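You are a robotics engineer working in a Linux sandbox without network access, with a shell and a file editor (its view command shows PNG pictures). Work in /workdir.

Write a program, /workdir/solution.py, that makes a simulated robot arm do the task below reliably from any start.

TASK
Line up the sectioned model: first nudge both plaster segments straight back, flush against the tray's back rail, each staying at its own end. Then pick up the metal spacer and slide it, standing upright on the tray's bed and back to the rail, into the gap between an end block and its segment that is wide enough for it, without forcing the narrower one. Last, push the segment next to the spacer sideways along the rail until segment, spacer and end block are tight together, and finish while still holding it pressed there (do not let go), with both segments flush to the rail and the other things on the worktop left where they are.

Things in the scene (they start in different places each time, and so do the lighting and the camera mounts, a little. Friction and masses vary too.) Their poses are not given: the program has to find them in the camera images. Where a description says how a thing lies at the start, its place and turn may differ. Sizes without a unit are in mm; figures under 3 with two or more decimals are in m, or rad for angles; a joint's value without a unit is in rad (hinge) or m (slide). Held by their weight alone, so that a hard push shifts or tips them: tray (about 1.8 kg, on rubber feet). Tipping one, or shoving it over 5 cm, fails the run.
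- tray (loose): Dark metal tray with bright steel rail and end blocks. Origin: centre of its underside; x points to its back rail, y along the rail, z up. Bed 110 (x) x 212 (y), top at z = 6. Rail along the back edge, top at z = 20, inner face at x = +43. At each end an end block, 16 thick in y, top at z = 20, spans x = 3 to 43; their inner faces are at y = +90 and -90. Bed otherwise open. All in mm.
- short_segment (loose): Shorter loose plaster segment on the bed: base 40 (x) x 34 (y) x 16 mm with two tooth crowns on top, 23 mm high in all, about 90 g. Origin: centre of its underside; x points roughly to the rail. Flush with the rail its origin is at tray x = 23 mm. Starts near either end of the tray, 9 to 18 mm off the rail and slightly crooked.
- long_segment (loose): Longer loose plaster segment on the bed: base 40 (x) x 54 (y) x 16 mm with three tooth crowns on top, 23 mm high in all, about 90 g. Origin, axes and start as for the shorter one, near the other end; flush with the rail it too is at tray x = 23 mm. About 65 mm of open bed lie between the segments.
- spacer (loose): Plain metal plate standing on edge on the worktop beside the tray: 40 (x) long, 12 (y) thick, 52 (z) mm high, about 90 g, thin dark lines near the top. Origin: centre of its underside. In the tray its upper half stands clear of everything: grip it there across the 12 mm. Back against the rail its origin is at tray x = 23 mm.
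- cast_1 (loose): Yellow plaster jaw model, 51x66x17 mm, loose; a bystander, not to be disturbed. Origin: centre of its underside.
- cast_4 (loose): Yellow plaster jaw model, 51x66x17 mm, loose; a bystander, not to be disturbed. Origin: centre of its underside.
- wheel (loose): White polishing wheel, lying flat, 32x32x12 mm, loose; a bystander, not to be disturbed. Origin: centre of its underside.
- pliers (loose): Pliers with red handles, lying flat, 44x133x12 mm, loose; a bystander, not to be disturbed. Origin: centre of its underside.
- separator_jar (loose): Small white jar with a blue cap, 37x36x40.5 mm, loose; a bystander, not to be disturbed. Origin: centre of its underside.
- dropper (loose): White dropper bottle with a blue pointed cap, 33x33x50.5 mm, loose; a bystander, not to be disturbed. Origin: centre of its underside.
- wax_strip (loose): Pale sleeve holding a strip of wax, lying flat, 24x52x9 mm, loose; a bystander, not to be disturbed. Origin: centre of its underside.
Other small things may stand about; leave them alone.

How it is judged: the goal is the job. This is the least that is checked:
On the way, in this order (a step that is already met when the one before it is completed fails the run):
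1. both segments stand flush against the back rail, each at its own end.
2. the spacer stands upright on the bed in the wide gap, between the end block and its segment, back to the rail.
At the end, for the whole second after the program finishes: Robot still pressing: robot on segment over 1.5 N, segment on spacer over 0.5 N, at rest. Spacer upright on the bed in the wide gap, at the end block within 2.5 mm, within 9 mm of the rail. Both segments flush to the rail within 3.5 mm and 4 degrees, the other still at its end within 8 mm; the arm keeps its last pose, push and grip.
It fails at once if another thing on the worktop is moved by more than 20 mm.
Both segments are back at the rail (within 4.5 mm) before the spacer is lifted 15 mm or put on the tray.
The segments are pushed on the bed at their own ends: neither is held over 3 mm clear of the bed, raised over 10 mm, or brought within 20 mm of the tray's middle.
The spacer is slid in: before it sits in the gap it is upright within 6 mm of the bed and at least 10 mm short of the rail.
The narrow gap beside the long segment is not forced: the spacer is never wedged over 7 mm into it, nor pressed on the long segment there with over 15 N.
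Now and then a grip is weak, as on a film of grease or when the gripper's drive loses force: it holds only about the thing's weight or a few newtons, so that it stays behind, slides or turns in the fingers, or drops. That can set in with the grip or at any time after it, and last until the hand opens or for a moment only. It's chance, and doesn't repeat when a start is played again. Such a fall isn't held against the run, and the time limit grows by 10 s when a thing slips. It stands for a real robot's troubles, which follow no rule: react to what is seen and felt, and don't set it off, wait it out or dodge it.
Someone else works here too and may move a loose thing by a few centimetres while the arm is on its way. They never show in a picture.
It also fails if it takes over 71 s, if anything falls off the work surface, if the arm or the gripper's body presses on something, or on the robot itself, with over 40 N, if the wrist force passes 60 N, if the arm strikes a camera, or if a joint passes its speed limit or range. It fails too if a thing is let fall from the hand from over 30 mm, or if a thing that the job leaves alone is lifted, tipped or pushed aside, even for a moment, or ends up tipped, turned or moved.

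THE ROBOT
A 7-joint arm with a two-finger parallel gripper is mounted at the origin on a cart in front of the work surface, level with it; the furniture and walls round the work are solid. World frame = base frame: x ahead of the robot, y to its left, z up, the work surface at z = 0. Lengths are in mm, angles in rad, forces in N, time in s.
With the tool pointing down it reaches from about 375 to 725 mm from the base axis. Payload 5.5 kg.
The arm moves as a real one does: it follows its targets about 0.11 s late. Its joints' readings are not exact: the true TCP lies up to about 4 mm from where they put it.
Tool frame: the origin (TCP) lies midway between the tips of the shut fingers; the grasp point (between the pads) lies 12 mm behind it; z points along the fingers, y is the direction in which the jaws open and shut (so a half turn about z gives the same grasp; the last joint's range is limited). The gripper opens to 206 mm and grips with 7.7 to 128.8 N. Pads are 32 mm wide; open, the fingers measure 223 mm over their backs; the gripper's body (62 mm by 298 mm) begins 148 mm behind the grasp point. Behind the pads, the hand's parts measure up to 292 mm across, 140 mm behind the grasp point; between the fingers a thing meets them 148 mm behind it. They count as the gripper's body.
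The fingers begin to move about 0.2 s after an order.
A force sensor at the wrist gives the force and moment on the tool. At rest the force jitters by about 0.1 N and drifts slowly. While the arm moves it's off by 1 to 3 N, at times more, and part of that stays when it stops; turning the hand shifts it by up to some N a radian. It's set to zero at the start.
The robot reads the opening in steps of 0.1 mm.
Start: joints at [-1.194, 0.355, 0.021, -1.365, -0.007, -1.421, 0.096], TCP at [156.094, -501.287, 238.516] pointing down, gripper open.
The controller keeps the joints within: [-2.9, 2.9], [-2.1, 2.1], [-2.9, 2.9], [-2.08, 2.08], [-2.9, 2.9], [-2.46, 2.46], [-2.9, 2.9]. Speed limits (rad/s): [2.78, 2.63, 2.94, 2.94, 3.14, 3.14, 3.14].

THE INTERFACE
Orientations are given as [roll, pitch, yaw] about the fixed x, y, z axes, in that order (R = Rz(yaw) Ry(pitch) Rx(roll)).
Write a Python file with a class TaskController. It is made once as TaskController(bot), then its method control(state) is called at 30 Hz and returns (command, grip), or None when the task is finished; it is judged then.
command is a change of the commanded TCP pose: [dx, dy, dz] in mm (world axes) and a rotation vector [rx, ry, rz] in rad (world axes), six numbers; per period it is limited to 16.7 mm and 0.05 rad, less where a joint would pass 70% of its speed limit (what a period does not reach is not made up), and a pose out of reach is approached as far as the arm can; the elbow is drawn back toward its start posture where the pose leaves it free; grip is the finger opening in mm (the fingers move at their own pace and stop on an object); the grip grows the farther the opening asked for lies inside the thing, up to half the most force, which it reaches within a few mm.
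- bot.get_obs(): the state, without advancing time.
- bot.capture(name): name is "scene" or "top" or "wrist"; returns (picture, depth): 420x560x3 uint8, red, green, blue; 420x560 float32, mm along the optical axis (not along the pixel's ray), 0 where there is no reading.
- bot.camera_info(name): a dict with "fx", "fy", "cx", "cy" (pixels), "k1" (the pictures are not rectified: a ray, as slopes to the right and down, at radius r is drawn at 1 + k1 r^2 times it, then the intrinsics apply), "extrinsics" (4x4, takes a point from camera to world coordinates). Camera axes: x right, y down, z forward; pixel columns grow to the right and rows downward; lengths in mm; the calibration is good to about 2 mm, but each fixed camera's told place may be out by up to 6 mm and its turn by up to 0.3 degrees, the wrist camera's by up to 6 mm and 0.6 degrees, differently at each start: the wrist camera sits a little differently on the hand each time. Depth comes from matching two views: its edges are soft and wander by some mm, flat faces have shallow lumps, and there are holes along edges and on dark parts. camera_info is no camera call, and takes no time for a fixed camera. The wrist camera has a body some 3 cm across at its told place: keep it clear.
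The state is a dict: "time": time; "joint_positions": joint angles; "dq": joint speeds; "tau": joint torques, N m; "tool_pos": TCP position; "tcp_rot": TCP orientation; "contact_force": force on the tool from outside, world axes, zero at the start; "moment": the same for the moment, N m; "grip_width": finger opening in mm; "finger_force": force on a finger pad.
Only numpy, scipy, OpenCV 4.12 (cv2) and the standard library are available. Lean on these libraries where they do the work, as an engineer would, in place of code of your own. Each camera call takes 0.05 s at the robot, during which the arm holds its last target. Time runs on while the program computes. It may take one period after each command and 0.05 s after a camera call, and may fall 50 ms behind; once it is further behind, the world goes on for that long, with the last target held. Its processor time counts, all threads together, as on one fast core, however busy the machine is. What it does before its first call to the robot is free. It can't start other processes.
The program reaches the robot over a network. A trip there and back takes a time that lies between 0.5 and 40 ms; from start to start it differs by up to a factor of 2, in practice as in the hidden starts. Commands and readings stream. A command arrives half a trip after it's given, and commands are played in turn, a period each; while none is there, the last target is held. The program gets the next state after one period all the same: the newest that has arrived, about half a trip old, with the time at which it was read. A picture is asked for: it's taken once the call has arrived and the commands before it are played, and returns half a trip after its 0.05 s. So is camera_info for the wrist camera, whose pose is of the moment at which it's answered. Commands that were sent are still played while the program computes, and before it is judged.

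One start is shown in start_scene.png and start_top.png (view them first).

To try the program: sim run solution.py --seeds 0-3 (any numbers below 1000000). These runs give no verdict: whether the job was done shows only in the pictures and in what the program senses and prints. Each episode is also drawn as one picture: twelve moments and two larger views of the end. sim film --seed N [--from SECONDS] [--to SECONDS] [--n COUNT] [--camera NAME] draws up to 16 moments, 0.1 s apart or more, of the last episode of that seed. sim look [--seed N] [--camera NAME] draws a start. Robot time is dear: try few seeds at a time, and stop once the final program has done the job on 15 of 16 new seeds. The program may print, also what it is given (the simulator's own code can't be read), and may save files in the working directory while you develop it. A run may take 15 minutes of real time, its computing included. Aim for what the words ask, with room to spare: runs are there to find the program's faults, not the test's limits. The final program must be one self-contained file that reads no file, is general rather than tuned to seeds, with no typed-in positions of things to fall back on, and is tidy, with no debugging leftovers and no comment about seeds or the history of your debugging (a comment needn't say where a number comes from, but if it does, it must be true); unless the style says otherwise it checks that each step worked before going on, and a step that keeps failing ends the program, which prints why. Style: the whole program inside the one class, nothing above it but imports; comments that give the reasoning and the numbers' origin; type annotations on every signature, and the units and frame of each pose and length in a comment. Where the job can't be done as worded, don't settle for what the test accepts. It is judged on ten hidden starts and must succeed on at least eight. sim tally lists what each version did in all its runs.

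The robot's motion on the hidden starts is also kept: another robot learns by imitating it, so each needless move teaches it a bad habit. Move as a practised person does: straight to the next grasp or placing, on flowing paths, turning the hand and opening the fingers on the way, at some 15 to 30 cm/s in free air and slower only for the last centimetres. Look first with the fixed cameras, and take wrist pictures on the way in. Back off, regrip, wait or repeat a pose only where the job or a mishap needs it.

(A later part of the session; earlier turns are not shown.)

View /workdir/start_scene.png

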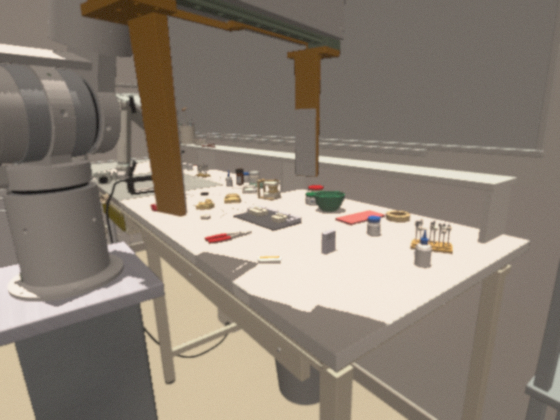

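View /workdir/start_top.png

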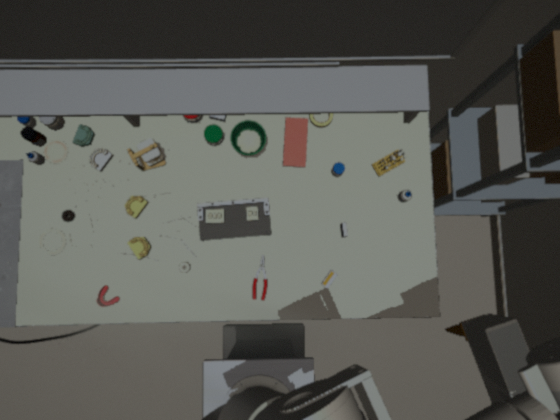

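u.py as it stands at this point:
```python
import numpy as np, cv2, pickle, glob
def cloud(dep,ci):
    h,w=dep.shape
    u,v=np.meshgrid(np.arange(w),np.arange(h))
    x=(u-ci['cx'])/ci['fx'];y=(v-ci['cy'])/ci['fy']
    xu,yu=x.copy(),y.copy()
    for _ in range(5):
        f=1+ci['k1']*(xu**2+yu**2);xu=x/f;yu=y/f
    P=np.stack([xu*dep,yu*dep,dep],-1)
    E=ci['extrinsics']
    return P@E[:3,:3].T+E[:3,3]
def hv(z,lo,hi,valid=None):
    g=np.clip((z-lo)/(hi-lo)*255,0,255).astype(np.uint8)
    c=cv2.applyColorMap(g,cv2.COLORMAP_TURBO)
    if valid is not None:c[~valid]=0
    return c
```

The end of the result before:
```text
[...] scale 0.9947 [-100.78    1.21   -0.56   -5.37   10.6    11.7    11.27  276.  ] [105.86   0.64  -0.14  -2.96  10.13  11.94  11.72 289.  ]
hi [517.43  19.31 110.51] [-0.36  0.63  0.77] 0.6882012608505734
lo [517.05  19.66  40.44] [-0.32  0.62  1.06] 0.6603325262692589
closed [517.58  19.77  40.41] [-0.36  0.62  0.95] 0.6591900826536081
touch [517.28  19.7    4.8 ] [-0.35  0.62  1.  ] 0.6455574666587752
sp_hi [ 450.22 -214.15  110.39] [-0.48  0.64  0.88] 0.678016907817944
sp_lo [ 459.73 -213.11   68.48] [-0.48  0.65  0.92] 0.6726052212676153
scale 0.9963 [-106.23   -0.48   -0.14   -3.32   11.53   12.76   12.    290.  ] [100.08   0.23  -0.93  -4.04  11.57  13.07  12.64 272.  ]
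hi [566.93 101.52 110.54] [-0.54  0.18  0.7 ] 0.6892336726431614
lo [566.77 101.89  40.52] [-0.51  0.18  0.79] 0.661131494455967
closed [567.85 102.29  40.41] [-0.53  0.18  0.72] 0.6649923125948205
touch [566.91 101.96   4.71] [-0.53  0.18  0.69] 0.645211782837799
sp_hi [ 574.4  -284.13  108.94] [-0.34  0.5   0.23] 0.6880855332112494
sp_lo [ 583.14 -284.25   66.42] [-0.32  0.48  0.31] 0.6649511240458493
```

```bash
cd /workdir; cat > solution.py <<'E'
from collections.abc import Callable, Generator, Sequence
from types import SimpleNamespace
from typing import Any

import cv2
import numpy as np
from scipy import ndimage
from scipy.spatial.transform import Rotation


class TaskController:
    PERIOD = 1 / 30
    BED, RAIL_TOP, RAIL_X, BLOCK_X, BLOCK_Y = 6.0, 20.0, 43.0, 3.0, 90.0
    TRAY_HALF_X, TRAY_HALF_Y = 55.0, 106.0
    FLUSH_X = 23.0
    DEPTH = 40.0
    SHORT, LONG, BASE_TOP = 34.0, 54.0, 22.0
    THICK, TALL = 12.0, 52.0
    PAD_HALF, FINGER = 16.0, 8.5
    FAST, NEAR, SLOW = 270.0, 120.0, 40.0

    class Mishap(Exception):
        pass

    def __init__(self, bot: Any) -> None:
        self.bot = bot
        self.script = self.job()
        self.blend = np.hanning(17)[1:-1] / np.hanning(17).sum()
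        self.rays = {}
        self.mount = None

    def control(self, state):
        self.state = state
        try:
            next(self.script)
        except StopIteration:
            return None
        except self.Mishap as why:
            print("Stopped:", why)
            return None
        self.trail = np.vstack([self.trail[1:], self.lead])
        target = self.blend @ self.trail
        step, self.sent = target - self.sent, target
        return np.r_[step[:3], 0.0, 0.0, step[3]], self.opening

    @staticmethod
    def turn(yaw):
        return np.array([[np.cos(yaw), -np.sin(yaw)], [np.sin(yaw), np.cos(yaw)]])

    def to_world(self, frame, xy):
        return np.asarray(xy, float) @ self.turn(frame[2]).T + frame[:2]

    def to_frame(self, frame, xy):
        return (np.asarray(xy, float) - frame[:2]) @ self.turn(frame[2])

    def at(self, frame, x, y, z):
        return np.r_[self.to_world(frame, [x, y]), z, frame[2]]

    @staticmethod
    def tool_matrix(state):
        tool = np.eye(4)
        tool[:3, :3] = Rotation.from_euler("xyz", state["tcp_rot"]).as_matrix()
        tool[:3, 3] = state["tool_pos"]
        return tool

    # ---------------------------------------------------------------- seeing
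    def unproject(self, name, info, depth):
        if name not in self.rays:
            v, u = np.indices(depth.shape, np.float32)
            lens = np.array([[info["fx"], 0, info["cx"]], [0, info["fy"], info["cy"]], [0, 0, 1]])
            slopes = cv2.undistortPoints(np.dstack([u, v]).reshape(-1, 1, 2), lens, np.array([info["k1"], 0, 0, 0]))
            self.rays[name] = np.dstack([slopes.reshape(*depth.shape, 2), np.ones_like(u)])
        seen = (depth > 0).astype(np.float32)
        filled = cv2.GaussianBlur(depth, (9, 9), 1.5) / np.maximum(cv2.GaussianBlur(seen, (9, 9), 1.5), 1e-9)
        depth = np.where(depth > 0, depth, np.where(filled > 0, filled, np.nan))
        return self.rays[name] * depth[..., None]

    def calibrate_wrist(self):
        _, depth = self.bot.capture("wrist")
        self.lens = self.bot.camera_info("wrist")
        state = self.bot.get_obs()
        told = np.linalg.inv(self.tool_matrix(state)) @ self.lens["extrinsics"]
        x, y, z = cv2.transform(self.unproject("wrist", self.lens, depth), told[:3])[depth > 0].T
        corners = []
        for side in (-1, 1):
            finger = (abs(y - side * state["grip_width"] / 2) < 24) & (abs(x) < 28) & (z > -120) & (z < -20)
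            pad_y = np.median(y[finger & (z > -70)])
            front_x = np.median(x[finger & (abs(side * (y - pad_y) - 9.5) < 4.5)])
            corners.append([front_x, pad_y])
        middle, span = np.mean(corners, 0), np.subtract(corners[1], corners[0])
        fix = np.eye(4)
        fix[:2, :2] = self.turn(np.arctan2(span[0], span[1]))
        fix[:2, 3] = [self.PAD_HALF, 0] - fix[:2, :2] @ middle
        self.mount = fix @ told

    def look(self, name):
        before = self.bot.get_obs()
        picture, depth = self.bot.capture(name)
        if name == "wrist":
            after = self.bot.get_obs()
            share = np.clip(1 - 0.05 / (after["time"] - before["time"]), 0, 1)
            tool = self.tool_matrix(before)
            tool[:3, 3] += share * (after["tool_pos"] - before["tool_pos"])
            info, camera, pivot = self.lens, tool @ self.mount, tool[:3, 3]
        else:
            info = self.bot.camera_info(name)
            camera = info["extrinsics"].copy()
            pivot = camera[:3, 3] * [1, 1, 0]
        local = self.unproject(name, info, depth)
        table = cv2.transform(local[::5, ::5], camera[:3]).reshape(-1, 3)
        table = table[(abs(table[:, 2]) < 25) & (np.hypot(table[:, 0], table[:, 1]) < 850) & (table[:, 0] > 300)]
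        if len(table) < 100:
            raise self.Mishap(f"the {name} camera does not see the worktop")
        basis = np.c_[table[:, :2] - pivot[:2], np.ones(len(table))]
        plane = np.array([0, 0, np.percentile(table[:, 2], 35)])
        for band in (6, 4, 3):
            flat = abs(basis @ plane - table[:, 2]) < band
            plane = np.linalg.lstsq(basis[flat], table[flat, 2], rcond=None)[0]
        level = np.eye(4)
        level[:3, :3] = Rotation.from_rotvec([-plane[1], plane[0], 0]).as_matrix()
        level[:3, 3] = pivot - level[:3, :3] @ pivot - [0, 0, plane[2]]
        camera = level @ camera
        points = cv2.transform(local, camera[:3])
        return SimpleNamespace(picture=picture, points=points, height=np.ascontiguousarray(points[..., 2]),
                               camera=camera, info=info, hand=np.r_[pivot[:2], before["tcp_rot"][2]], hand_z=pivot[2])

    def sample(self, view, image, xy, z):
        inverse = np.linalg.inv(view.camera)
        world = np.dstack([xy, np.broadcast_to(z, xy.shape[:2])]).astype(np.float32)
        local = cv2.transform(world, inverse[:3])
        slopes = local[..., :2] / local[..., 2:]
        slopes *= 1 + view.info["k1"] * (slopes[..., :1] ** 2 + slopes[..., 1:] ** 2)
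        pixels = slopes * np.float32([view.info["fx"], view.info["fy"]]) + np.float32([view.info["cx"], view.info["cy"]])
        return cv2.remap(image, pixels, None, cv2.INTER_LINEAR, borderValue=np.nan)

    def grid(self, frame, half_x, half_y, cell):
        return self.to_world(frame, np.dstack(np.mgrid[-half_x:half_x + 0.1:cell, -half_y:half_y + 0.1:cell]))

    def fit_outline(self, view, pose, corners, foot, top, closed=True):
        corners = np.asarray(corners, float)
        spots, normals = [], []
        for a, b in list(zip(corners, np.roll(corners, -1, 0)))[:None if closed else -1]:
            length = np.linalg.norm(b - a)
            along = (b - a) / length
            run = np.linspace(3, length - 3, int(length / 2))
            spots.append(a + np.outer(run, along))
            normals.append(np.tile([along[1], -along[0]], (len(run), 1)))
        spots, normals = np.vstack(spots), np.vstack(normals)
        across = np.linspace(-4, 4, 17)
        middle = (foot + top) / 2
        pose = np.array(pose, float)
        for _ in range(3):
            spot, normal = self.to_world(pose, spots), normals @ self.turn(pose[2]).T
            facing = ((view.camera[:2, 3] - spot) * normal).sum(1) > 0
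            profile = self.sample(view, view.height, spot[:, None] + across[:, None] * normal[:, None],
                                  np.where(facing, middle, top)[:, None]) - middle
            falls = (profile[:, :-1] > 0) & (profile[:, 1:] <= 0)
            good = (falls.sum(1) == 1) & (profile.max(1) < top - middle + 6)
            if good.sum() < 12:
                return pose, 0.0
            index = falls[good].argmax(1)
            high, low = profile[good, index], profile[good, index + 1]
            miss = across[index] + 0.5 * high / (high - low)
            lever = spots[good, 0] * normals[good, 1] - spots[good, 1] * normals[good, 0]
            rows = np.c_[normal[good], lever, np.ones(good.sum())]
            prior = np.diag([0.1, 0.1, 2.0, 1.0])
            change = np.linalg.solve(rows.T @ rows + prior ** 2, rows.T @ miss)
            pose += change[:3]
        return pose, float(np.sum(abs(miss - rows @ change) < 2) / len(spots))

    def fit_box(self, view, pose, width, foot, top):
        corners = np.array([[1, -1], [1, 1], [-1, 1], [-1, -1]]) * [self.DEPTH / 2, width / 2]
        return self.fit_outline(view, pose, corners, foot, top)

    def match_tray(self, view, around, half_x, half_y, yaws, cell, by_shade):
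        grid = self.grid(around, half_x, half_y, cell)
        height = np.nan_to_num(self.sample(view, view.height, grid, self.RAIL_TOP))
        layers = [np.where(height > 35, self.BED, np.clip(height, 0, self.RAIL_TOP))]
        if by_shade:
            layers.append(np.nan_to_num(self.sample(view, np.log1p(view.picture.max(2).astype(np.float32)), grid, self.BED)))
        best = (-1.0, around)
        half = cell * np.ceil(np.array([88, 124]) / cell)
        for yaw in yaws:
            x, y = self.grid(np.array([0, 0, -yaw]), *half, cell).transpose(2, 0, 1)
            bed = (abs(x) < self.TRAY_HALF_X) & (abs(y) < self.TRAY_HALF_Y)
            raised = bed & ((x > self.RAIL_X) | (x > self.BLOCK_X) & (abs(y) > self.BLOCK_Y) | (abs(x - 10) < 20) & (abs(abs(y) - 55) < 20))
            models = [np.where(raised, self.RAIL_TOP, self.BED * bed), ~bed | raised]
            score = np.mean([cv2.matchTemplate(layer.astype(np.float32), model.astype(np.float32), cv2.TM_CCOEFF_NORMED)
                             for layer, model in zip(layers, models)], 0)
            if score.max() > best[0]:
                row, column = np.unravel_index(score.argmax(), score.shape) + (half / cell).astype(int)
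                best = (score.max(), np.r_[grid[row, column], around[2] + yaw])
        self.dbg = best[0]
        if best[0] < 0.45:
            raise self.Mishap("the tray is not to be seen")
        return best[1]

    def fit_tray(self, view, guess):
        x0, x1, x2, y0, y1 = self.BLOCK_X, self.RAIL_X, self.TRAY_HALF_X, self.BLOCK_Y, self.TRAY_HALF_Y
        corners = [[x2, -y1], [x2, y1], [x0, y1], [x0, y0], [x1, y0], [x1, -y0], [x0, -y0], [x0, -y1]]
        tray, seen = self.fit_outline(view, guess, corners, self.BED / 2, self.RAIL_TOP)
        if seen < 0.4 or np.linalg.norm(tray[:2] - guess[:2]) > 2:
            guess = self.match_tray(view, guess, 159, 195, np.radians(np.arange(-15, 16, 3)), 3.0, False)
            tray, seen = self.fit_outline(view, guess, corners, self.BED / 2, self.RAIL_TOP)
        self.dbg2 = seen
        if seen < 0.4:
            raise self.Mishap("the tray's rail and end blocks are not to be seen")
        return tray

    def blobs(self, mask, grid, yaw):
        count, labels = cv2.connectedComponents(mask.astype(np.uint8))
        found = []
        for label, box in enumerate(ndimage.find_objects(labels), 1):
            spots = grid[box][labels[box] == label]
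            if len(spots) >= 12:
                spread, axes = np.linalg.eigh(np.cov(spots.T))
                heading = yaw + (np.arctan2(axes[1, 1], axes[0, 1]) - yaw + np.pi / 2) % np.pi - np.pi / 2
                found.append(SimpleNamespace(pose=np.r_[spots.mean(0), heading], size=np.sqrt(12 * abs(spread[::-1])),
                                             mask=labels == label))
        return found

    def survey_tray(self, view):
        self.tray = self.fit_tray(view, self.tray)
        grid = self.grid(self.tray, 41, 88, 1.0)
        height = self.sample(view, view.height, grid, self.BASE_TOP)
        plaster = ndimage.binary_opening((height > 16) & (height < 33), np.ones((9, 9)))
        found = sorted(self.blobs(plaster, grid, 0), key=lambda blob: blob.mask.sum())[-2:]
        if len(found) < 2:
            raise self.Mishap("the two segments are not to be seen on the tray")
        poses = []
        for blob, width in zip(found, (self.SHORT, self.LONG)):
            pose, seen = self.fit_box(view, np.r_[blob.pose[:2], self.tray[2]], width, self.BED, self.BASE_TOP)
            if seen < 0.25:
                raise self.Mishap("a segment does not have its shape")
            poses.append(np.r_[self.to_frame(self.tray, pose[:2]), pose[2] - self.tray[2]])
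        self.short, self.long = poses

    def spacer_candidates(self, view):
        grid = self.grid(self.tray, 300, 480, 3.0)
        height = np.nan_to_num(self.sample(view, view.height, grid, 40.0))
        colour = self.sample(view, cv2.cvtColor(view.picture, cv2.COLOR_RGB2HSV)[..., 1].astype(np.float32), grid, 40.0)
        ranked = []
        for blob in self.blobs(height > 22, grid, self.tray[2]):
            peak = np.percentile(height[blob.mask], 90)
            x, y = self.to_frame(self.tray, blob.pose[:2])
            cost = (abs(blob.size[0] - 42) / 8 + abs(blob.size[1] - 14) / 4 + abs(peak - 48) / 12
                    + np.nanmean(colour[blob.mask]) / 40)
            if 330 < np.hypot(*blob.pose[:2]) < 770 and (abs(x) > 60 or abs(y) > 110):
                ranked.append((cost, blob.pose, blob.size, peak))
        return sorted(ranked, key=lambda item: item[0])

    def find_spacer(self, view, around, floor):
        top = floor + self.TALL
        grid = self.grid(around, 90, 90, 1.0)
        height = self.sample(view, view.height, grid, top)
        for blob in self.blobs(ndimage.binary_opening(abs(height - top) < 9, np.ones((4, 4))), grid, self.tray[2]):
            if abs(blob.size[0] - self.DEPTH) < 8 and abs(blob.size[1] - self.THICK) < 6:
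                pose, seen = self.fit_box(view, blob.pose, self.THICK, floor, top)
                if seen > 0.4:
                    return pose
        return None

    # ---------------------------------------------------------------- moving
    def force(self):
        force = self.state["contact_force"] - self.tare
        return np.r_[force[:2] @ self.turn(self.sent[3]), force[2]]

    def hand(self):
        return np.r_[self.state["tool_pos"], self.state["tcp_rot"][2]]

    def go(self, goal, speed):
        start = self.lead.copy()
        duration = max(np.linalg.norm((goal - start)[:3]) / speed, abs(goal[3] - start[3]) / 1.0)
        for share in np.linspace(0, 1, max(1, round(duration / self.PERIOD)) + 1)[1:]:
            self.lead = start + share * (goal - start)
            yield

    def wait(self, seconds):
        for _ in range(round(seconds / self.PERIOD)):
            yield

    def shift(self, step):
        self.lead = self.lead + step
        self.trail = self.trail + step

    def press(self, axis, force, travel, speed=8.0, hold=0.2):
        """axis: unit, hand frame"""
        axis = np.asarray(axis, float)
        direction = np.r_[self.turn(self.lead[3]) @ axis[:2], axis[2], 0]
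        self.tare = self.state["contact_force"].copy()
        gone, held = 0.0, 0.0
        while held < hold:
            push = -self.force() @ axis
            step = speed * np.clip(1 - push / force, -1, 1) * self.PERIOD
            gone += step
            if gone > travel:
                return False
            held = held + self.PERIOD if push > 0.8 * force else 0.0
            self.shift(step * direction)
            yield
        return True

    def note(self, *a):
        pass

    def job(self):
        self.lead = self.hand()
        self.sent, self.trail = self.lead.copy(), np.tile(self.lead, (len(self.blend), 1))
        self.tare = np.zeros(3)
        self.opening = self.state["grip_width"]
        top = self.look("top")
        self.calibrate_wrist()
        self.tray = self.match_tray(top, np.array([550.0, 0, 0]), 300, 520, np.radians(np.arange(-45, 46, 5)), 4.0, True)
        cands = self.spacer_candidates(top)
        self.note("top", self.tray, self.dbg, cands[:2])
        spacer = cands[0][1]
        self.opening = 102.0
        yield from self.go(self.at(self.tray, -42, 0, 55), self.FAST)
        yield from self.wait(0.35)
        self.survey_tray(self.look("wrist"))
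        self.note("tray", self.tray, self.dbg2, self.short, self.long)
        y = (self.short[1] + self.long[1]) / 2
        self.opening = abs(self.short[1] - self.long[1]) - self.FINGER
        x = min(self.short[0], self.long[0]) - 20 - 16 - 8
        yield from self.go(self.at(self.tray, x, y, 13), 90)
        yield from self.wait(0.1)
        yield from self.go(self.at(self.tray, -16, y, 13), 30)
        yield from self.wait(0.2)
        ok = yield from self.press([1, 0, 0], 7, 8)
        self.note("pushed", ok, self.to_frame(self.tray, self.hand()[:2]))
        self.survey_tray(self.look("wrist"))
        self.note("tray", self.tray, self.dbg2, self.short, self.long)
        yield from self.go(self.at(self.tray, -24, y, 13), 60)
        yield from self.go(self.at(self.tray, -26, y, 60), self.NEAR * 1.5)
        self.opening = 40.0
        yield from self.go(self.at(spacer, 0, 0, 78), self.FAST)
        yield from self.wait(0.4)
        found = self.find_spacer(self.look("wrist"), spacer, 0)
        self.note("spacer", spacer, found)
        if found is None:
            raise self.Mishap("no spacer")
        spacer = found
        yield from self.go(self.at(spacer, 0, 0, 66), 90)
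        yield from self.go(self.at(spacer, 0, 0, 27), 90)
        yield from self.wait(0.35)
        self.opening = 4.0
        yield from self.wait(0.6)
        self.note("gripped", self.state["grip_width"], self.state["finger_force"], self.to_frame(spacer, self.hand()[:2]))
        self.look("wrist")
        yield from self.go(self.at(spacer, 0, 0, 27 + 16), 90)
        yield from self.wait(0.2)
        self.look("wrist")
        side = np.sign(self.short[1])
        gap = (self.short[1] + side * 17 + side * 90) / 2
        yield from self.go(self.at(self.tray, -30, np.sign(self.to_frame(self.tray, spacer[:2])[1]) * 140, 43), 200)
        yield from self.go(self.at(self.tray, -26, gap, 43), 200)
        yield from self.wait(0.4)
        self.survey_tray(self.look("wrist"))
        self.note("tray", self.tray, self.dbg2, self.short, self.long)
        gap = (self.short[1] + side * 17 + side * 90) / 2
        yield from self.go(self.at(self.tray, -24, gap, 35), 40)
        yield from self.wait(0.25)
        ok = yield from self.press([0, 0, -1], 3, 6, 6, 0.03)
        z = self.hand()[2]
        self.note("bed", ok, z, self.to_frame(self.tray, self.hand()[:2]), gap)
        yield from self.go(self.at(self.tray, -23, gap, z + 0.5), 10)
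        yield from self.go(self.at(self.tray, 20, gap, z + 0.5), 40)
        yield from self.wait(0.2)
        ok = yield from self.press([1, 0, 0], 4, 8, 8, 0.05)
        self.note("rail", ok, self.to_frame(self.tray, self.hand()[:2]))
        self.look("wrist")
        self.opening = 24.0
        yield from self.wait(0.3)
        yield from self.go(self.at(self.tray, 21, gap, 74), self.NEAR)
        inner = self.short[1] - side * (17 + 8.5 + 8)
        yield from self.go(self.at(self.tray, 20, inner, 70), self.NEAR)
        self.opening = 0.0
        yield from self.wait(0.15)
        view = self.look("wrist")
        found = self.find_spacer(view, self.at(self.tray, 23, gap, 0)[[0, 1, 3]], 6)
        self.survey_tray(view)
        self.note("placed", None if found is None else (self.to_frame(self.tray, found[:2]), found[2] - self.tray[2]), self.short, self.long)
        yield from self.go(self.at(self.tray, 20, inner, 13), 90)
        yield from self.wait(0.1)
        yield from self.go(self.at(self.tray, 20, side * (90 - 12 - 34 - 8.5 - 3), 13), 25)
        yield from self.wait(0.2)
        ok = yield from self.press([0, side, 0], 6, 8, 6, 0.6)
        self.note("tight", ok, self.to_frame(self.tray, self.hand()[:2]))
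        view = self.look("wrist")
        yield from self.wait(1.5)
        self.look("wrist")
E
cat > devtail.py <<'E'


import pickle, time
_Base = TaskController
class _Bot:
    def __init__(s, bot): s.b=bot; s.calls=[]; s.last=None
    def get_obs(s): return s.b.get_obs()
    def camera_info(s,n):
        r=s.b.camera_info(n); s.calls[-1]['info']=r; return r
    def capture(s,n):
        o=s.b.get_obs(); r=s.b.capture(n); s.calls.append(dict(name=n,im=r[0],dep=r[1],before=o,after=s.b.get_obs())); return r
class TaskController(_Base):
    def __init__(s,bot):
        np.set_printoptions(precision=2,suppress=True,linewidth=200)
        super().__init__(_Bot(bot)); s.log=[]; s.notes=[]
    def note(s,*a):
        print('%.2f'%s.state['time'],*a); s.notes.append((s.state['time'],a))
    def dump(s):
        k=int(s.bot.calls[0]['info']['extrinsics'][0,3]*100)
        print('log',k); pickle.dump((s.log,s.bot.calls,s.notes),open(f'd/r_{k}.pk','wb'))
    def control(s,st):
        try: r=super().control(st)
        except Exception:
            s.dump(); raise
        s.log.append((st,s.sent.copy(),s.opening,getattr(s,'tray',np.zeros(3)).copy()))
        if r is None: s.dump()
        return r
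E
cat > off.py <<'E'
from u import *
import importlib,time,solution
np.set_printoptions(precision=2,suppress=True,linewidth=200)
class Fake:
    def set(s,c): s.c=c;s.done=False
    def get_obs(s): return s.c['after' if s.done else 'before']
    def capture(s,n): s.done=True;return s.c['im'],s.c['dep']
    def camera_info(s,n): return s.c['info']
def mk():
    b=Fake();return b,solution.TaskController(b)
E
cat > t0.py <<'E'
from off import *
for f in sorted(glob.glob('d/p0_*')):
    o=pickle.load(open(f,'rb'));b,c=mk()
    a=dict(o['st']);a['time']=.05
    b.set(dict(im=o['top'][0],dep=o['top'][1],info=o['top'][2],before=o['st'],after=a))
    t=time.time();v=c.look('top');t1=time.time()
    c.tray=c.match_tray(v,np.array([550.0,0,0]),300,520,np.radians(np.arange(-45,46,5)),4.0,True);t2=time.time()
    r=c.spacer_candidates(v);print(c.tray,c.dbg,t1-t,t2-t1,time.time()-t2)
    for x in r[:3]:print('   ',*x)
for f in sorted(glob.glob('d/p1_*')):
    log,pics=pickle.load(open(f,'rb'));b,c=mk()
    for q in pics:
        b.set(dict(im=q['im'],dep=q['dep'],info=q['ci'],before=q['st'],after=q['o']));t=time.time()
        if q['tag']=='top':
            v=c.look('top');c.tray=c.match_tray(v,np.array([550.0,0,0]),300,520,np.radians(np.arange(-45,46,5)),4.0,True);sp=c.spacer_candidates(v)[0][1];print(c.tray,sp)
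        elif q['tag']=='start':c.calibrate_wrist()
        elif q['tag'] in('top2','scene'):pass
        elif q['o']['time']<11:
            c.survey_tray(c.look('wrist'));k=[1,1,57.3];print(q['tag'],c.tray*k,c.dbg2,c.short*k,c.long*k,time.time()-t)
        else:
            r=c.find_spacer(c.look('wrist'),sp,0);print(q['tag'],r if r is None else r*k,time.time()-t)
E
OMP_NUM_THREADS=1 python3 t0.py
```

```text
[610.   112.     0.26] 0.83653253 0.02607583999633789 0.03671002388000488 0.01068568229675293
    1.7561563999462737 [ 586.26 -284.85   -0.44] [36.01 14.54] 46.090504
    5.568533488837326 [622.74 368.15   0.24] [43.67 16.72] 26.270401
    6.957380481443886 [450.92 294.03   0.6 ] [25.11 13.35] 27.297094
[562.    12.    -0.26] 0.85565895 0.023223876953125 0.0308837890625 0.00802469253540039
    2.2966075541013353 [ 458.21 -211.09    0.5 ] [34.83 16.71] 44.96553
    6.004357840802773 [ 505.29 -411.06   -1.07] [35.77 29.57] 51.634552
    8.481370414479024 [ 702.03 -269.15   -0.94] [44.16 33.2 ] 51.810814
[566.     8.     0.09] 0.83329177 0.021442890167236328 0.03137373924255371 0.007564544677734375
    1.1708232458578647 [ 520.31 -232.48    0.06] [42.77 11.9 ] 43.874065
    4.8796944241906495 [663.78 355.46   1.53] [44.72 14.06] 25.975374
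    6.956495315896654 [ 532.4  -411.57    0.11] [28.76 27.88] 56.218235
[586.   -16.    -0.17] 0.8459034 0.020138978958129883 0.03080892562866211 0.00796818733215332
    2.5409442165816776 [ 506.38 -329.94    0.01] [37.11 19.79] 48.90302
    6.34038066058161 [507.92 343.75  -0.96] [33.4  12.15] 25.002226
    7.974160151008589 [ 698.07 -298.71   -0.11] [38.7  27.58] 51.060806
[622.    40.    -0.09] 0.84916794 0.022355318069458008 0.032152652740478516 0.008723020553588867
    1.9701365713000927 [ 602.59 -251.27   -0.29] [35.81 15.5 ] 42.200165
    5.688394981175637 [425.95 347.06   0.85] [32.72 14.84] 26.862978
    6.6739584866486785 [613.44 364.24  -0.3 ] [45.38 22.8 ] 27.717766
[622.    -4.    -0.26] 0.8299068 0.020827054977416992 0.030970096588134766 0.008450031280517578
    2.346798705748429 [ 524.7  -278.65    0.19] [36.32 18.05] 43.619003
    5.694933511079744 [ 544.89 -406.01   -1.36] [31.03 25.21] 52.10624
    6.468638939860822 [541.53 361.75  -1.72] [25.57 14.37] 24.883001
[562.    12.    -0.26] [ 458.21 -211.09    0.5 ]
moving [554.03  10.26 -14.29] 0.9210526315789473 [ 10.65 -54.57   3.  ] [12.49 55.11 -4.75] 0.01995706558227539
moving [554.53  10.78 -14.07] 0.9901315789473685 [ 10.4  -54.99   3.09] [13.01 55.47 -3.55] 0.008342504501342773
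hi [553.52   8.81 -14.06] 0.9736842105263158 [ 10.47 -54.23   4.09] [12.38 54.99 -2.82] 0.018603086471557617
lo [553.5    8.96 -14.04] 0.9967105263157895 [ 10.08 -54.5    2.95] [12.75 54.92 -2.44] 0.008539438247680664
closed [553.41   8.99 -14.05] 0.993421052631579 [ 10.27 -54.24   3.49] [12.76 54.69 -3.08] 0.00836801528930664
touch [553.3    8.78 -14.12] 1.0 [ 10.17 -54.69   2.06] [12.67 54.85 -2.55] 0.00801992416381836
moving None 0.005396604537963867
sp_hi [ 458.18 -210.61   17.84] 0.006172895431518555
sp_lo [ 457.92 -209.95   16.69] 0.0064165592193603516
[610.   112.     0.26] [ 586.26 -284.85   -0.44]
moving [611.82 105.79  12.64] 0.9144736842105263 [  9.95 -55.65  -0.01] [ 8.44 55.03  1.89] 0.02188897132873535
moving [609.68 102.83  12.44] 1.0 [ 11.1  -55.76  -1.6 ] [ 8.21 54.63  1.48] 0.021493196487426758
hi [609.84 103.11  12.69] 0.993421052631579 [ 10.15 -56.12   0.55] [ 8.69 53.87  0.08] 0.010692596435546875
lo [609.59 103.22  12.51] 0.9901315789473685 [ 10.82 -56.     0.28] [ 8.38 53.67  0.18] 0.009294748306274414
closed [609.69 103.09  12.52] 0.9868421052631579 [ 10.66 -55.63   0.31] [ 8.44 53.84 -0.4 ] 0.009315967559814453
touch [609.64 103.06  12.5 ] 1.0 [ 10.57 -55.9   -0.88] [ 8.21 53.83 -0.32] 0.009180068969726562
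moving [ 586.68 -289.65  -20.52] 0.006290435791015625
sp_hi [ 587.51 -287.24  -19.56] 0.0061740875244140625
sp_lo [ 586.57 -286.63  -20.56] 0.006369590759277344
```

```bash
cd /workdir; cat solution.py devtail.py > dev.py; sim run dev.py --seeds 0-1
```

```text
seed 0: ran (20.33 s, 0.07 s of it while the program computed)
  peaks (forces smoothed over 0.04 s; joint_speed as a share of its limit): {'wrist_N': 43.75, 'joint_speed': 0.44}
  printed:
    0.00 top [562.    12.    -0.26] 0.85565895 [(np.float64(2.2966075541013353), array([ 458.21, -211.09,    0.5 ]), array([34.83, 16.71]), np.float32(44.96553)), (np.float64(6.004357840802773), array([ 505.29, -411.06,   -1.07]), array([35.77, 29.57]), np.float32(51.634552))]
    2.98 tray [553.29   8.72  -0.25] 1.0 [ 10.34 -53.97   0.05] [12.81 54.89 -0.07]
    5.27 pushed True [-12.7    0.07]
    5.27 tray [553.57   9.02  -0.25] 0.8388157894736842 [ 23.3  -56.11   0.02] [23.69 54.57 -0.01]
    7.05 spacer [ 458.21 -211.09    0.5 ] [ 458.09 -211.02    0.3 ]
    8.68 gripped 11.77 64.3609070777893 [-1.16  0.38]
    10.38 tray [553.61   9.01  -0.25] 0.8256578947368421 [ 23.37 -55.59   0.01] [23.93 55.75  0.01]
    11.36 bed True 33.50641389705532 [-23.88 -81.75] -81.29419824467499
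    13.46 rail True [ 23.25 -82.07]
    14.78 placed None [ 24.67 -56.7    0.05] [24.18 55.64  0.03]
    17.43 tight True [ 20.2  -35.55]
    log 42169
seed 1: ran (21.78 s, 0.07 s of it while the program computed)
  peaks (forces smoothed over 0.04 s; joint_speed as a share of its limit): {'wrist_N': 36.31, 'joint_speed': 0.21}
  printed:
    0.00 top [610.   112.     0.26] 0.83653253 [(np.float64(1.7561563999462737), array([ 586.26, -284.85,   -0.44]), array([36.01, 14.54]), np.float32(46.090504)), (np.float64(5.568533488837326), array([622.74, 368.15,   0.24]), array([43.67, 16.72]), np.float32(26.270401))]
    3.32 tray [608.46 111.59   0.22] 0.6578947368421053 [ 10.37 -63.5    0.01] [ 8.31 46.44 -0.01]
    5.64 pushed True [-13.31  -8.97]
    5.64 tray [607.92 111.47   0.22] 0.5032894736842105 [ 23.03 -64.24  -0.02] [23.91 45.53 -0.01]
    7.99 spacer [ 586.26 -284.85   -0.44] [ 586.79 -286.96   -0.34]
    9.54 gripped 11.77 64.28717136383057 [ 0.55 -0.56]
    11.95 tray [608.26 111.55   0.22] 0.48355263157894735 [ 22.95 -65.15  -0.  ] [22.43 45.5  -0.02]
    13.04 bed True 33.13117356268314 [-23.86 -86.55] -86.07274364558572
    15.24 rail True [ 24.28 -85.81]
    16.52 placed None [ 23.08 -61.87   0.02] [23.42 46.72 -0.02]
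    18.88 tight False [ 20.58 -40.25]
    log 42146
seed 0 drawn, picture: /workdir/pics/film_11_0.png
seed 1 drawn, picture: /workdir/pics/film_11_1.png
2 run
```

```bash
cd /workdir; cat > plot.py <<'E'
from u import *
import sys
log,calls,notes=pickle.load(open(f'd/r_{sys.argv[1]}.pk','rb'))
t=np.array([l[0]['time'] for l in log]);p=np.array([l[0]['tool_pos'] for l in log]);c=np.array([l[1] for l in log]);F=np.array([l[0]['contact_force'] for l in log]);M=np.array([l[0]['moment'] for l in log])
tr=log[-1][3];R=np.array([[np.cos(tr[2]),-np.sin(tr[2])],[np.sin(tr[2]),np.cos(tr[2])]])
def tf(a,o=True):
    a=a[:,:3].copy();a[:,:2]=(a[:,:2]-(tr[:2] if o else 0))@R;return a
p=tf(p);cc=tf(c);F=tf(F,False)
cd=np.c_[[np.interp(t-.11,t+.03,cc[:,i]) for i in range(3)]].T
t0,t1=(float(sys.argv[2]),float(sys.argv[3])) if len(sys.argv)>3 else (0,t[-1])
W=1500;H=220
def panel(Y,lo,hi,name):
    im=np.full((H,W,3),255,np.uint8)
    X=lambda t:((t-t0)/(t1-t0)*W).astype(int)
    for s in np.arange(np.ceil(t0),t1):
        x=int(X(s));cv2.line(im,(x,0),(x,H),(220,220,220));cv2.putText(im,'%d'%s,(x,H-3),0,.4,(0,0,0))
    for v in np.linspace(lo,hi,9):
        y=int((hi-v)/(hi-lo)*H);cv2.line(im,(0,y),(W,y),(220,220,220));cv2.putText(im,'%g'%v,(0,y+4),0,.4,(0,0,0))
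    for q in calls: x=int(X(np.array(q['before']['time'])));cv2.line(im,(x,0),(x,15),(0,0,0),2)
    for y,col in zip(Y.T,[(0,0,255),(0,160,0),(255,0,0)]):
        cv2.polylines(im,[np.c_[X(t),(hi-y)/(hi-lo)*H].astype(np.int32)],False,col,1,cv2.LINE_AA)
    cv2.putText(im,name,(60,25),0,.6,(0,0,0));cv2.line(im,(0,0),(W,0),(0,0,0));return im
v=np.linalg.norm(np.gradient(p,t,axis=0),axis=1)
cv2.imwrite('a.png',np.vstack([panel(p,-120,120,'pos'),panel(p-cd,-4,4,'err'),panel(F,-16,16,'F'),panel(M[:,2:],-.8,.8,'Mz'),panel(np.c_[v,[l[0]['grip_width'] for l in log],[l[0]['finger_force'] for l in log]],0,320,'speed,width,ff')]))
E
python3 plot.py 42169
cat > wv.py <<'E'
from u import *
import sys
log,calls,notes=pickle.load(open(f'd/r_{sys.argv[1]}.pk','rb'))
info=[c['info'] for c in calls if c['name']=='wrist' and 'info' in c][0]
cs=[c for c in calls if c['name']=='wrist'][1:]
if len(sys.argv)>2: cs=cs[int(sys.argv[2]):int(sys.argv[3])]
T=[]
for c in cs:
    ci=dict(info);E=ci['extrinsics'].copy();E[2,3]=257.7+c['before']['tool_pos'][2];ci['extrinsics']=E
    z=cloud(c['dep'],ci)[...,2];sl=(slice(120,270),slice(200,400))
    a=cv2.resize(np.hstack([np.clip(c['im'][sl][...,::-1]*1.4,0,255).astype(np.uint8),hv(z,0,90,c['dep']>0)[sl]]),None,fx=2,fy=2,interpolation=cv2.INTER_CUBIC)
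    cv2.putText(a,'%.2f'%c['before']['time'],(5,20),0,.6,(0,255,255),2);T.append(a)
if len(T)%2:T.append(T[0]*0)
cv2.imwrite('b.png',np.vstack([np.hstack(T[i:i+2]) for i in range(0,len(T),2)]))
E
python3 wv.py 42169
```

View /workdir/a.png

View /workdir/b.png

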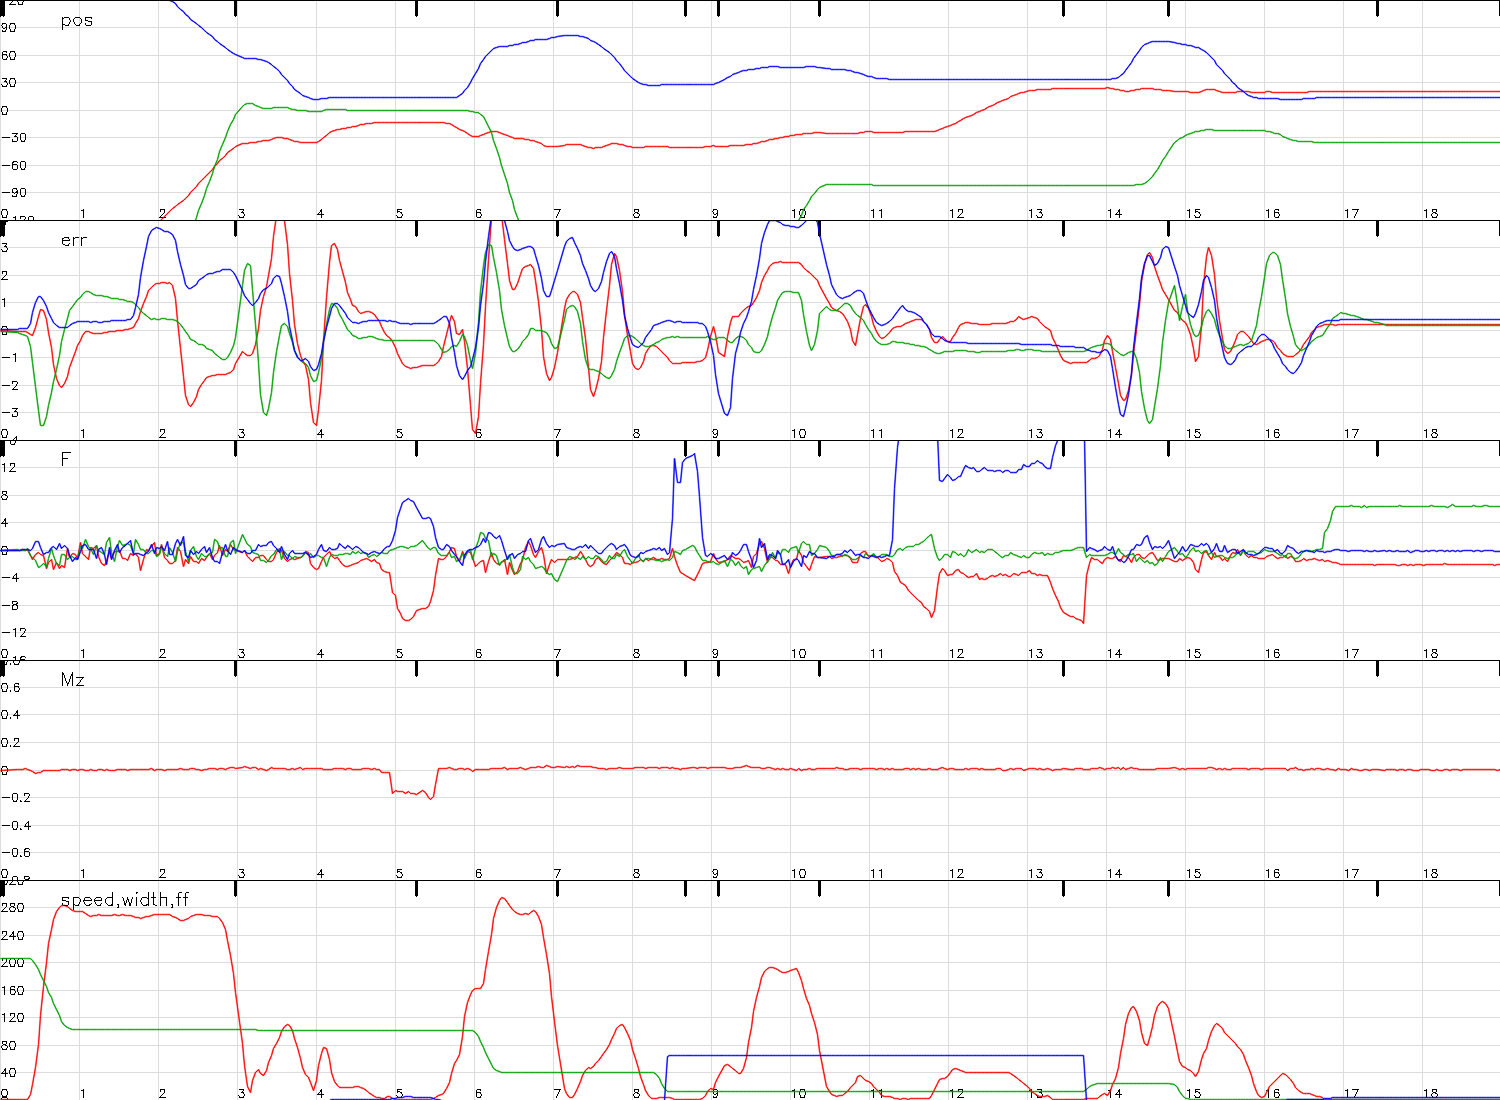

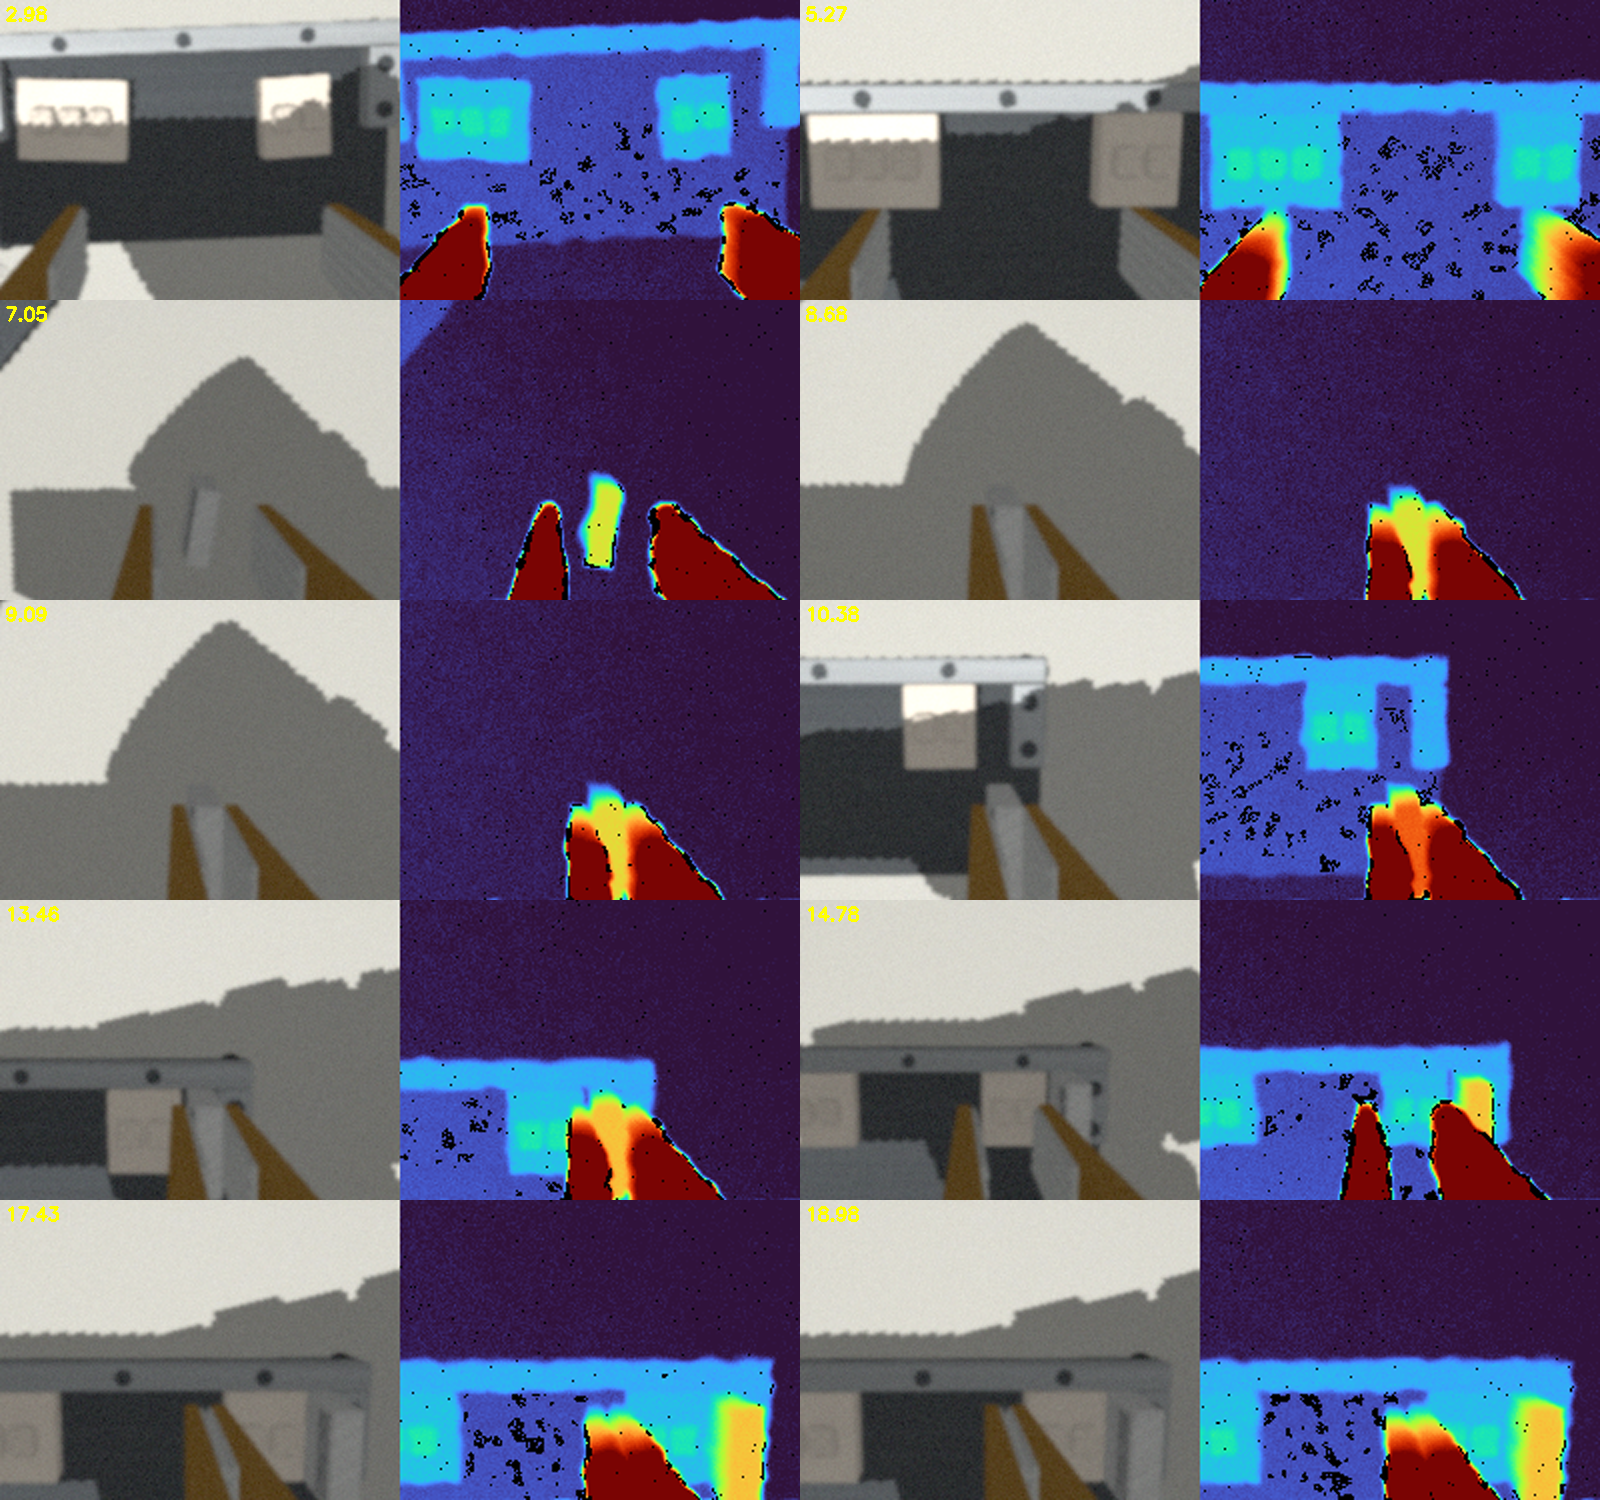

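```bash
cd /workdir; cat > t1.py <<'E'
from off import *
import sys
for k in sys.argv[1:]:
    log,calls,notes=pickle.load(open(f'd/r_{k}.pk','rb'));b,c=mk()
    b.set(calls[1]);c.calibrate_wrist();print(c.mount[:3,3])
    for q in calls[2:]:
        if q['name']!='wrist' or abs(q['before']['grip_width']-12)>2: continue
        b.set(q);v=c.look('wrist')
        P=v.points[150:262,250:350].reshape(-1,3);x,y=c.to_frame(v.hand,P[:,:2]).T;z=P[:,2]-v.hand_z
        s=(abs(y+1.5)<2)&(z>-5)&(z<45)
        print(q['before']['time'],'%.1f'%v.hand_z,np.array([np.median(z[s&(abs(x-a)<2)]) for a in range(-14,22,4)]),np.array([np.median(x[(abs(y)<3)&(abs(z-a)<4)&(x>8)&(x<30)]) for a in (16,8,0,-8,-16)]))
E
python3 t1.py 42169 42146 2>/dev/null; python3 plot.py 42146
```

View /workdir/a.png

```text
[  71.43  -20.87 -257.77]
8.675 27.3 [  nan 26.18 26.45 25.48 24.78 24.43 24.31 24.61 24.19] [20.7  20.6  20.44 20.35 20.19]
9.0917 29.7 [  nan 26.28 25.97 25.47 24.62 24.39 24.4  24.59 24.17] [20.18 20.2  20.15 20.12 20.27]
10.375 46.5 [23.73 26.9  26.25 25.61 25.05 24.88 24.51 24.88 24.35] [20.25 20.35 20.34 20.06 19.94]
13.4583 33.4 [  nan 25.38 26.5  25.92 25.11 24.71 24.72 24.9  24.21] [20.32 20.43 20.47 20.7  25.71]
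[  70.62  -15.18 -257.76]
9.5417 26.7 [25.03 25.61 25.73 24.73 25.13 25.09 25.2  25.05 22.38] [19.49 20.15 20.37 20.1  20.03]
9.9667 28.2 [25.19 25.26 25.09 25.61 25.05 25.08 25.3  24.85 19.22] [19.74 19.84 19.79 19.72 19.45]
11.95 43.4 [24.79 25.23 25.37 24.96 25.08 25.44 24.85 24.85 22.45] [20.03 20.1  19.82 19.63 19.36]
15.2417 33.7 [24.64 25.41 25.41 25.19 25.27 25.2  25.22 25.01 22.67] [19.78 20.06 20.02 20.02 24.98]
```

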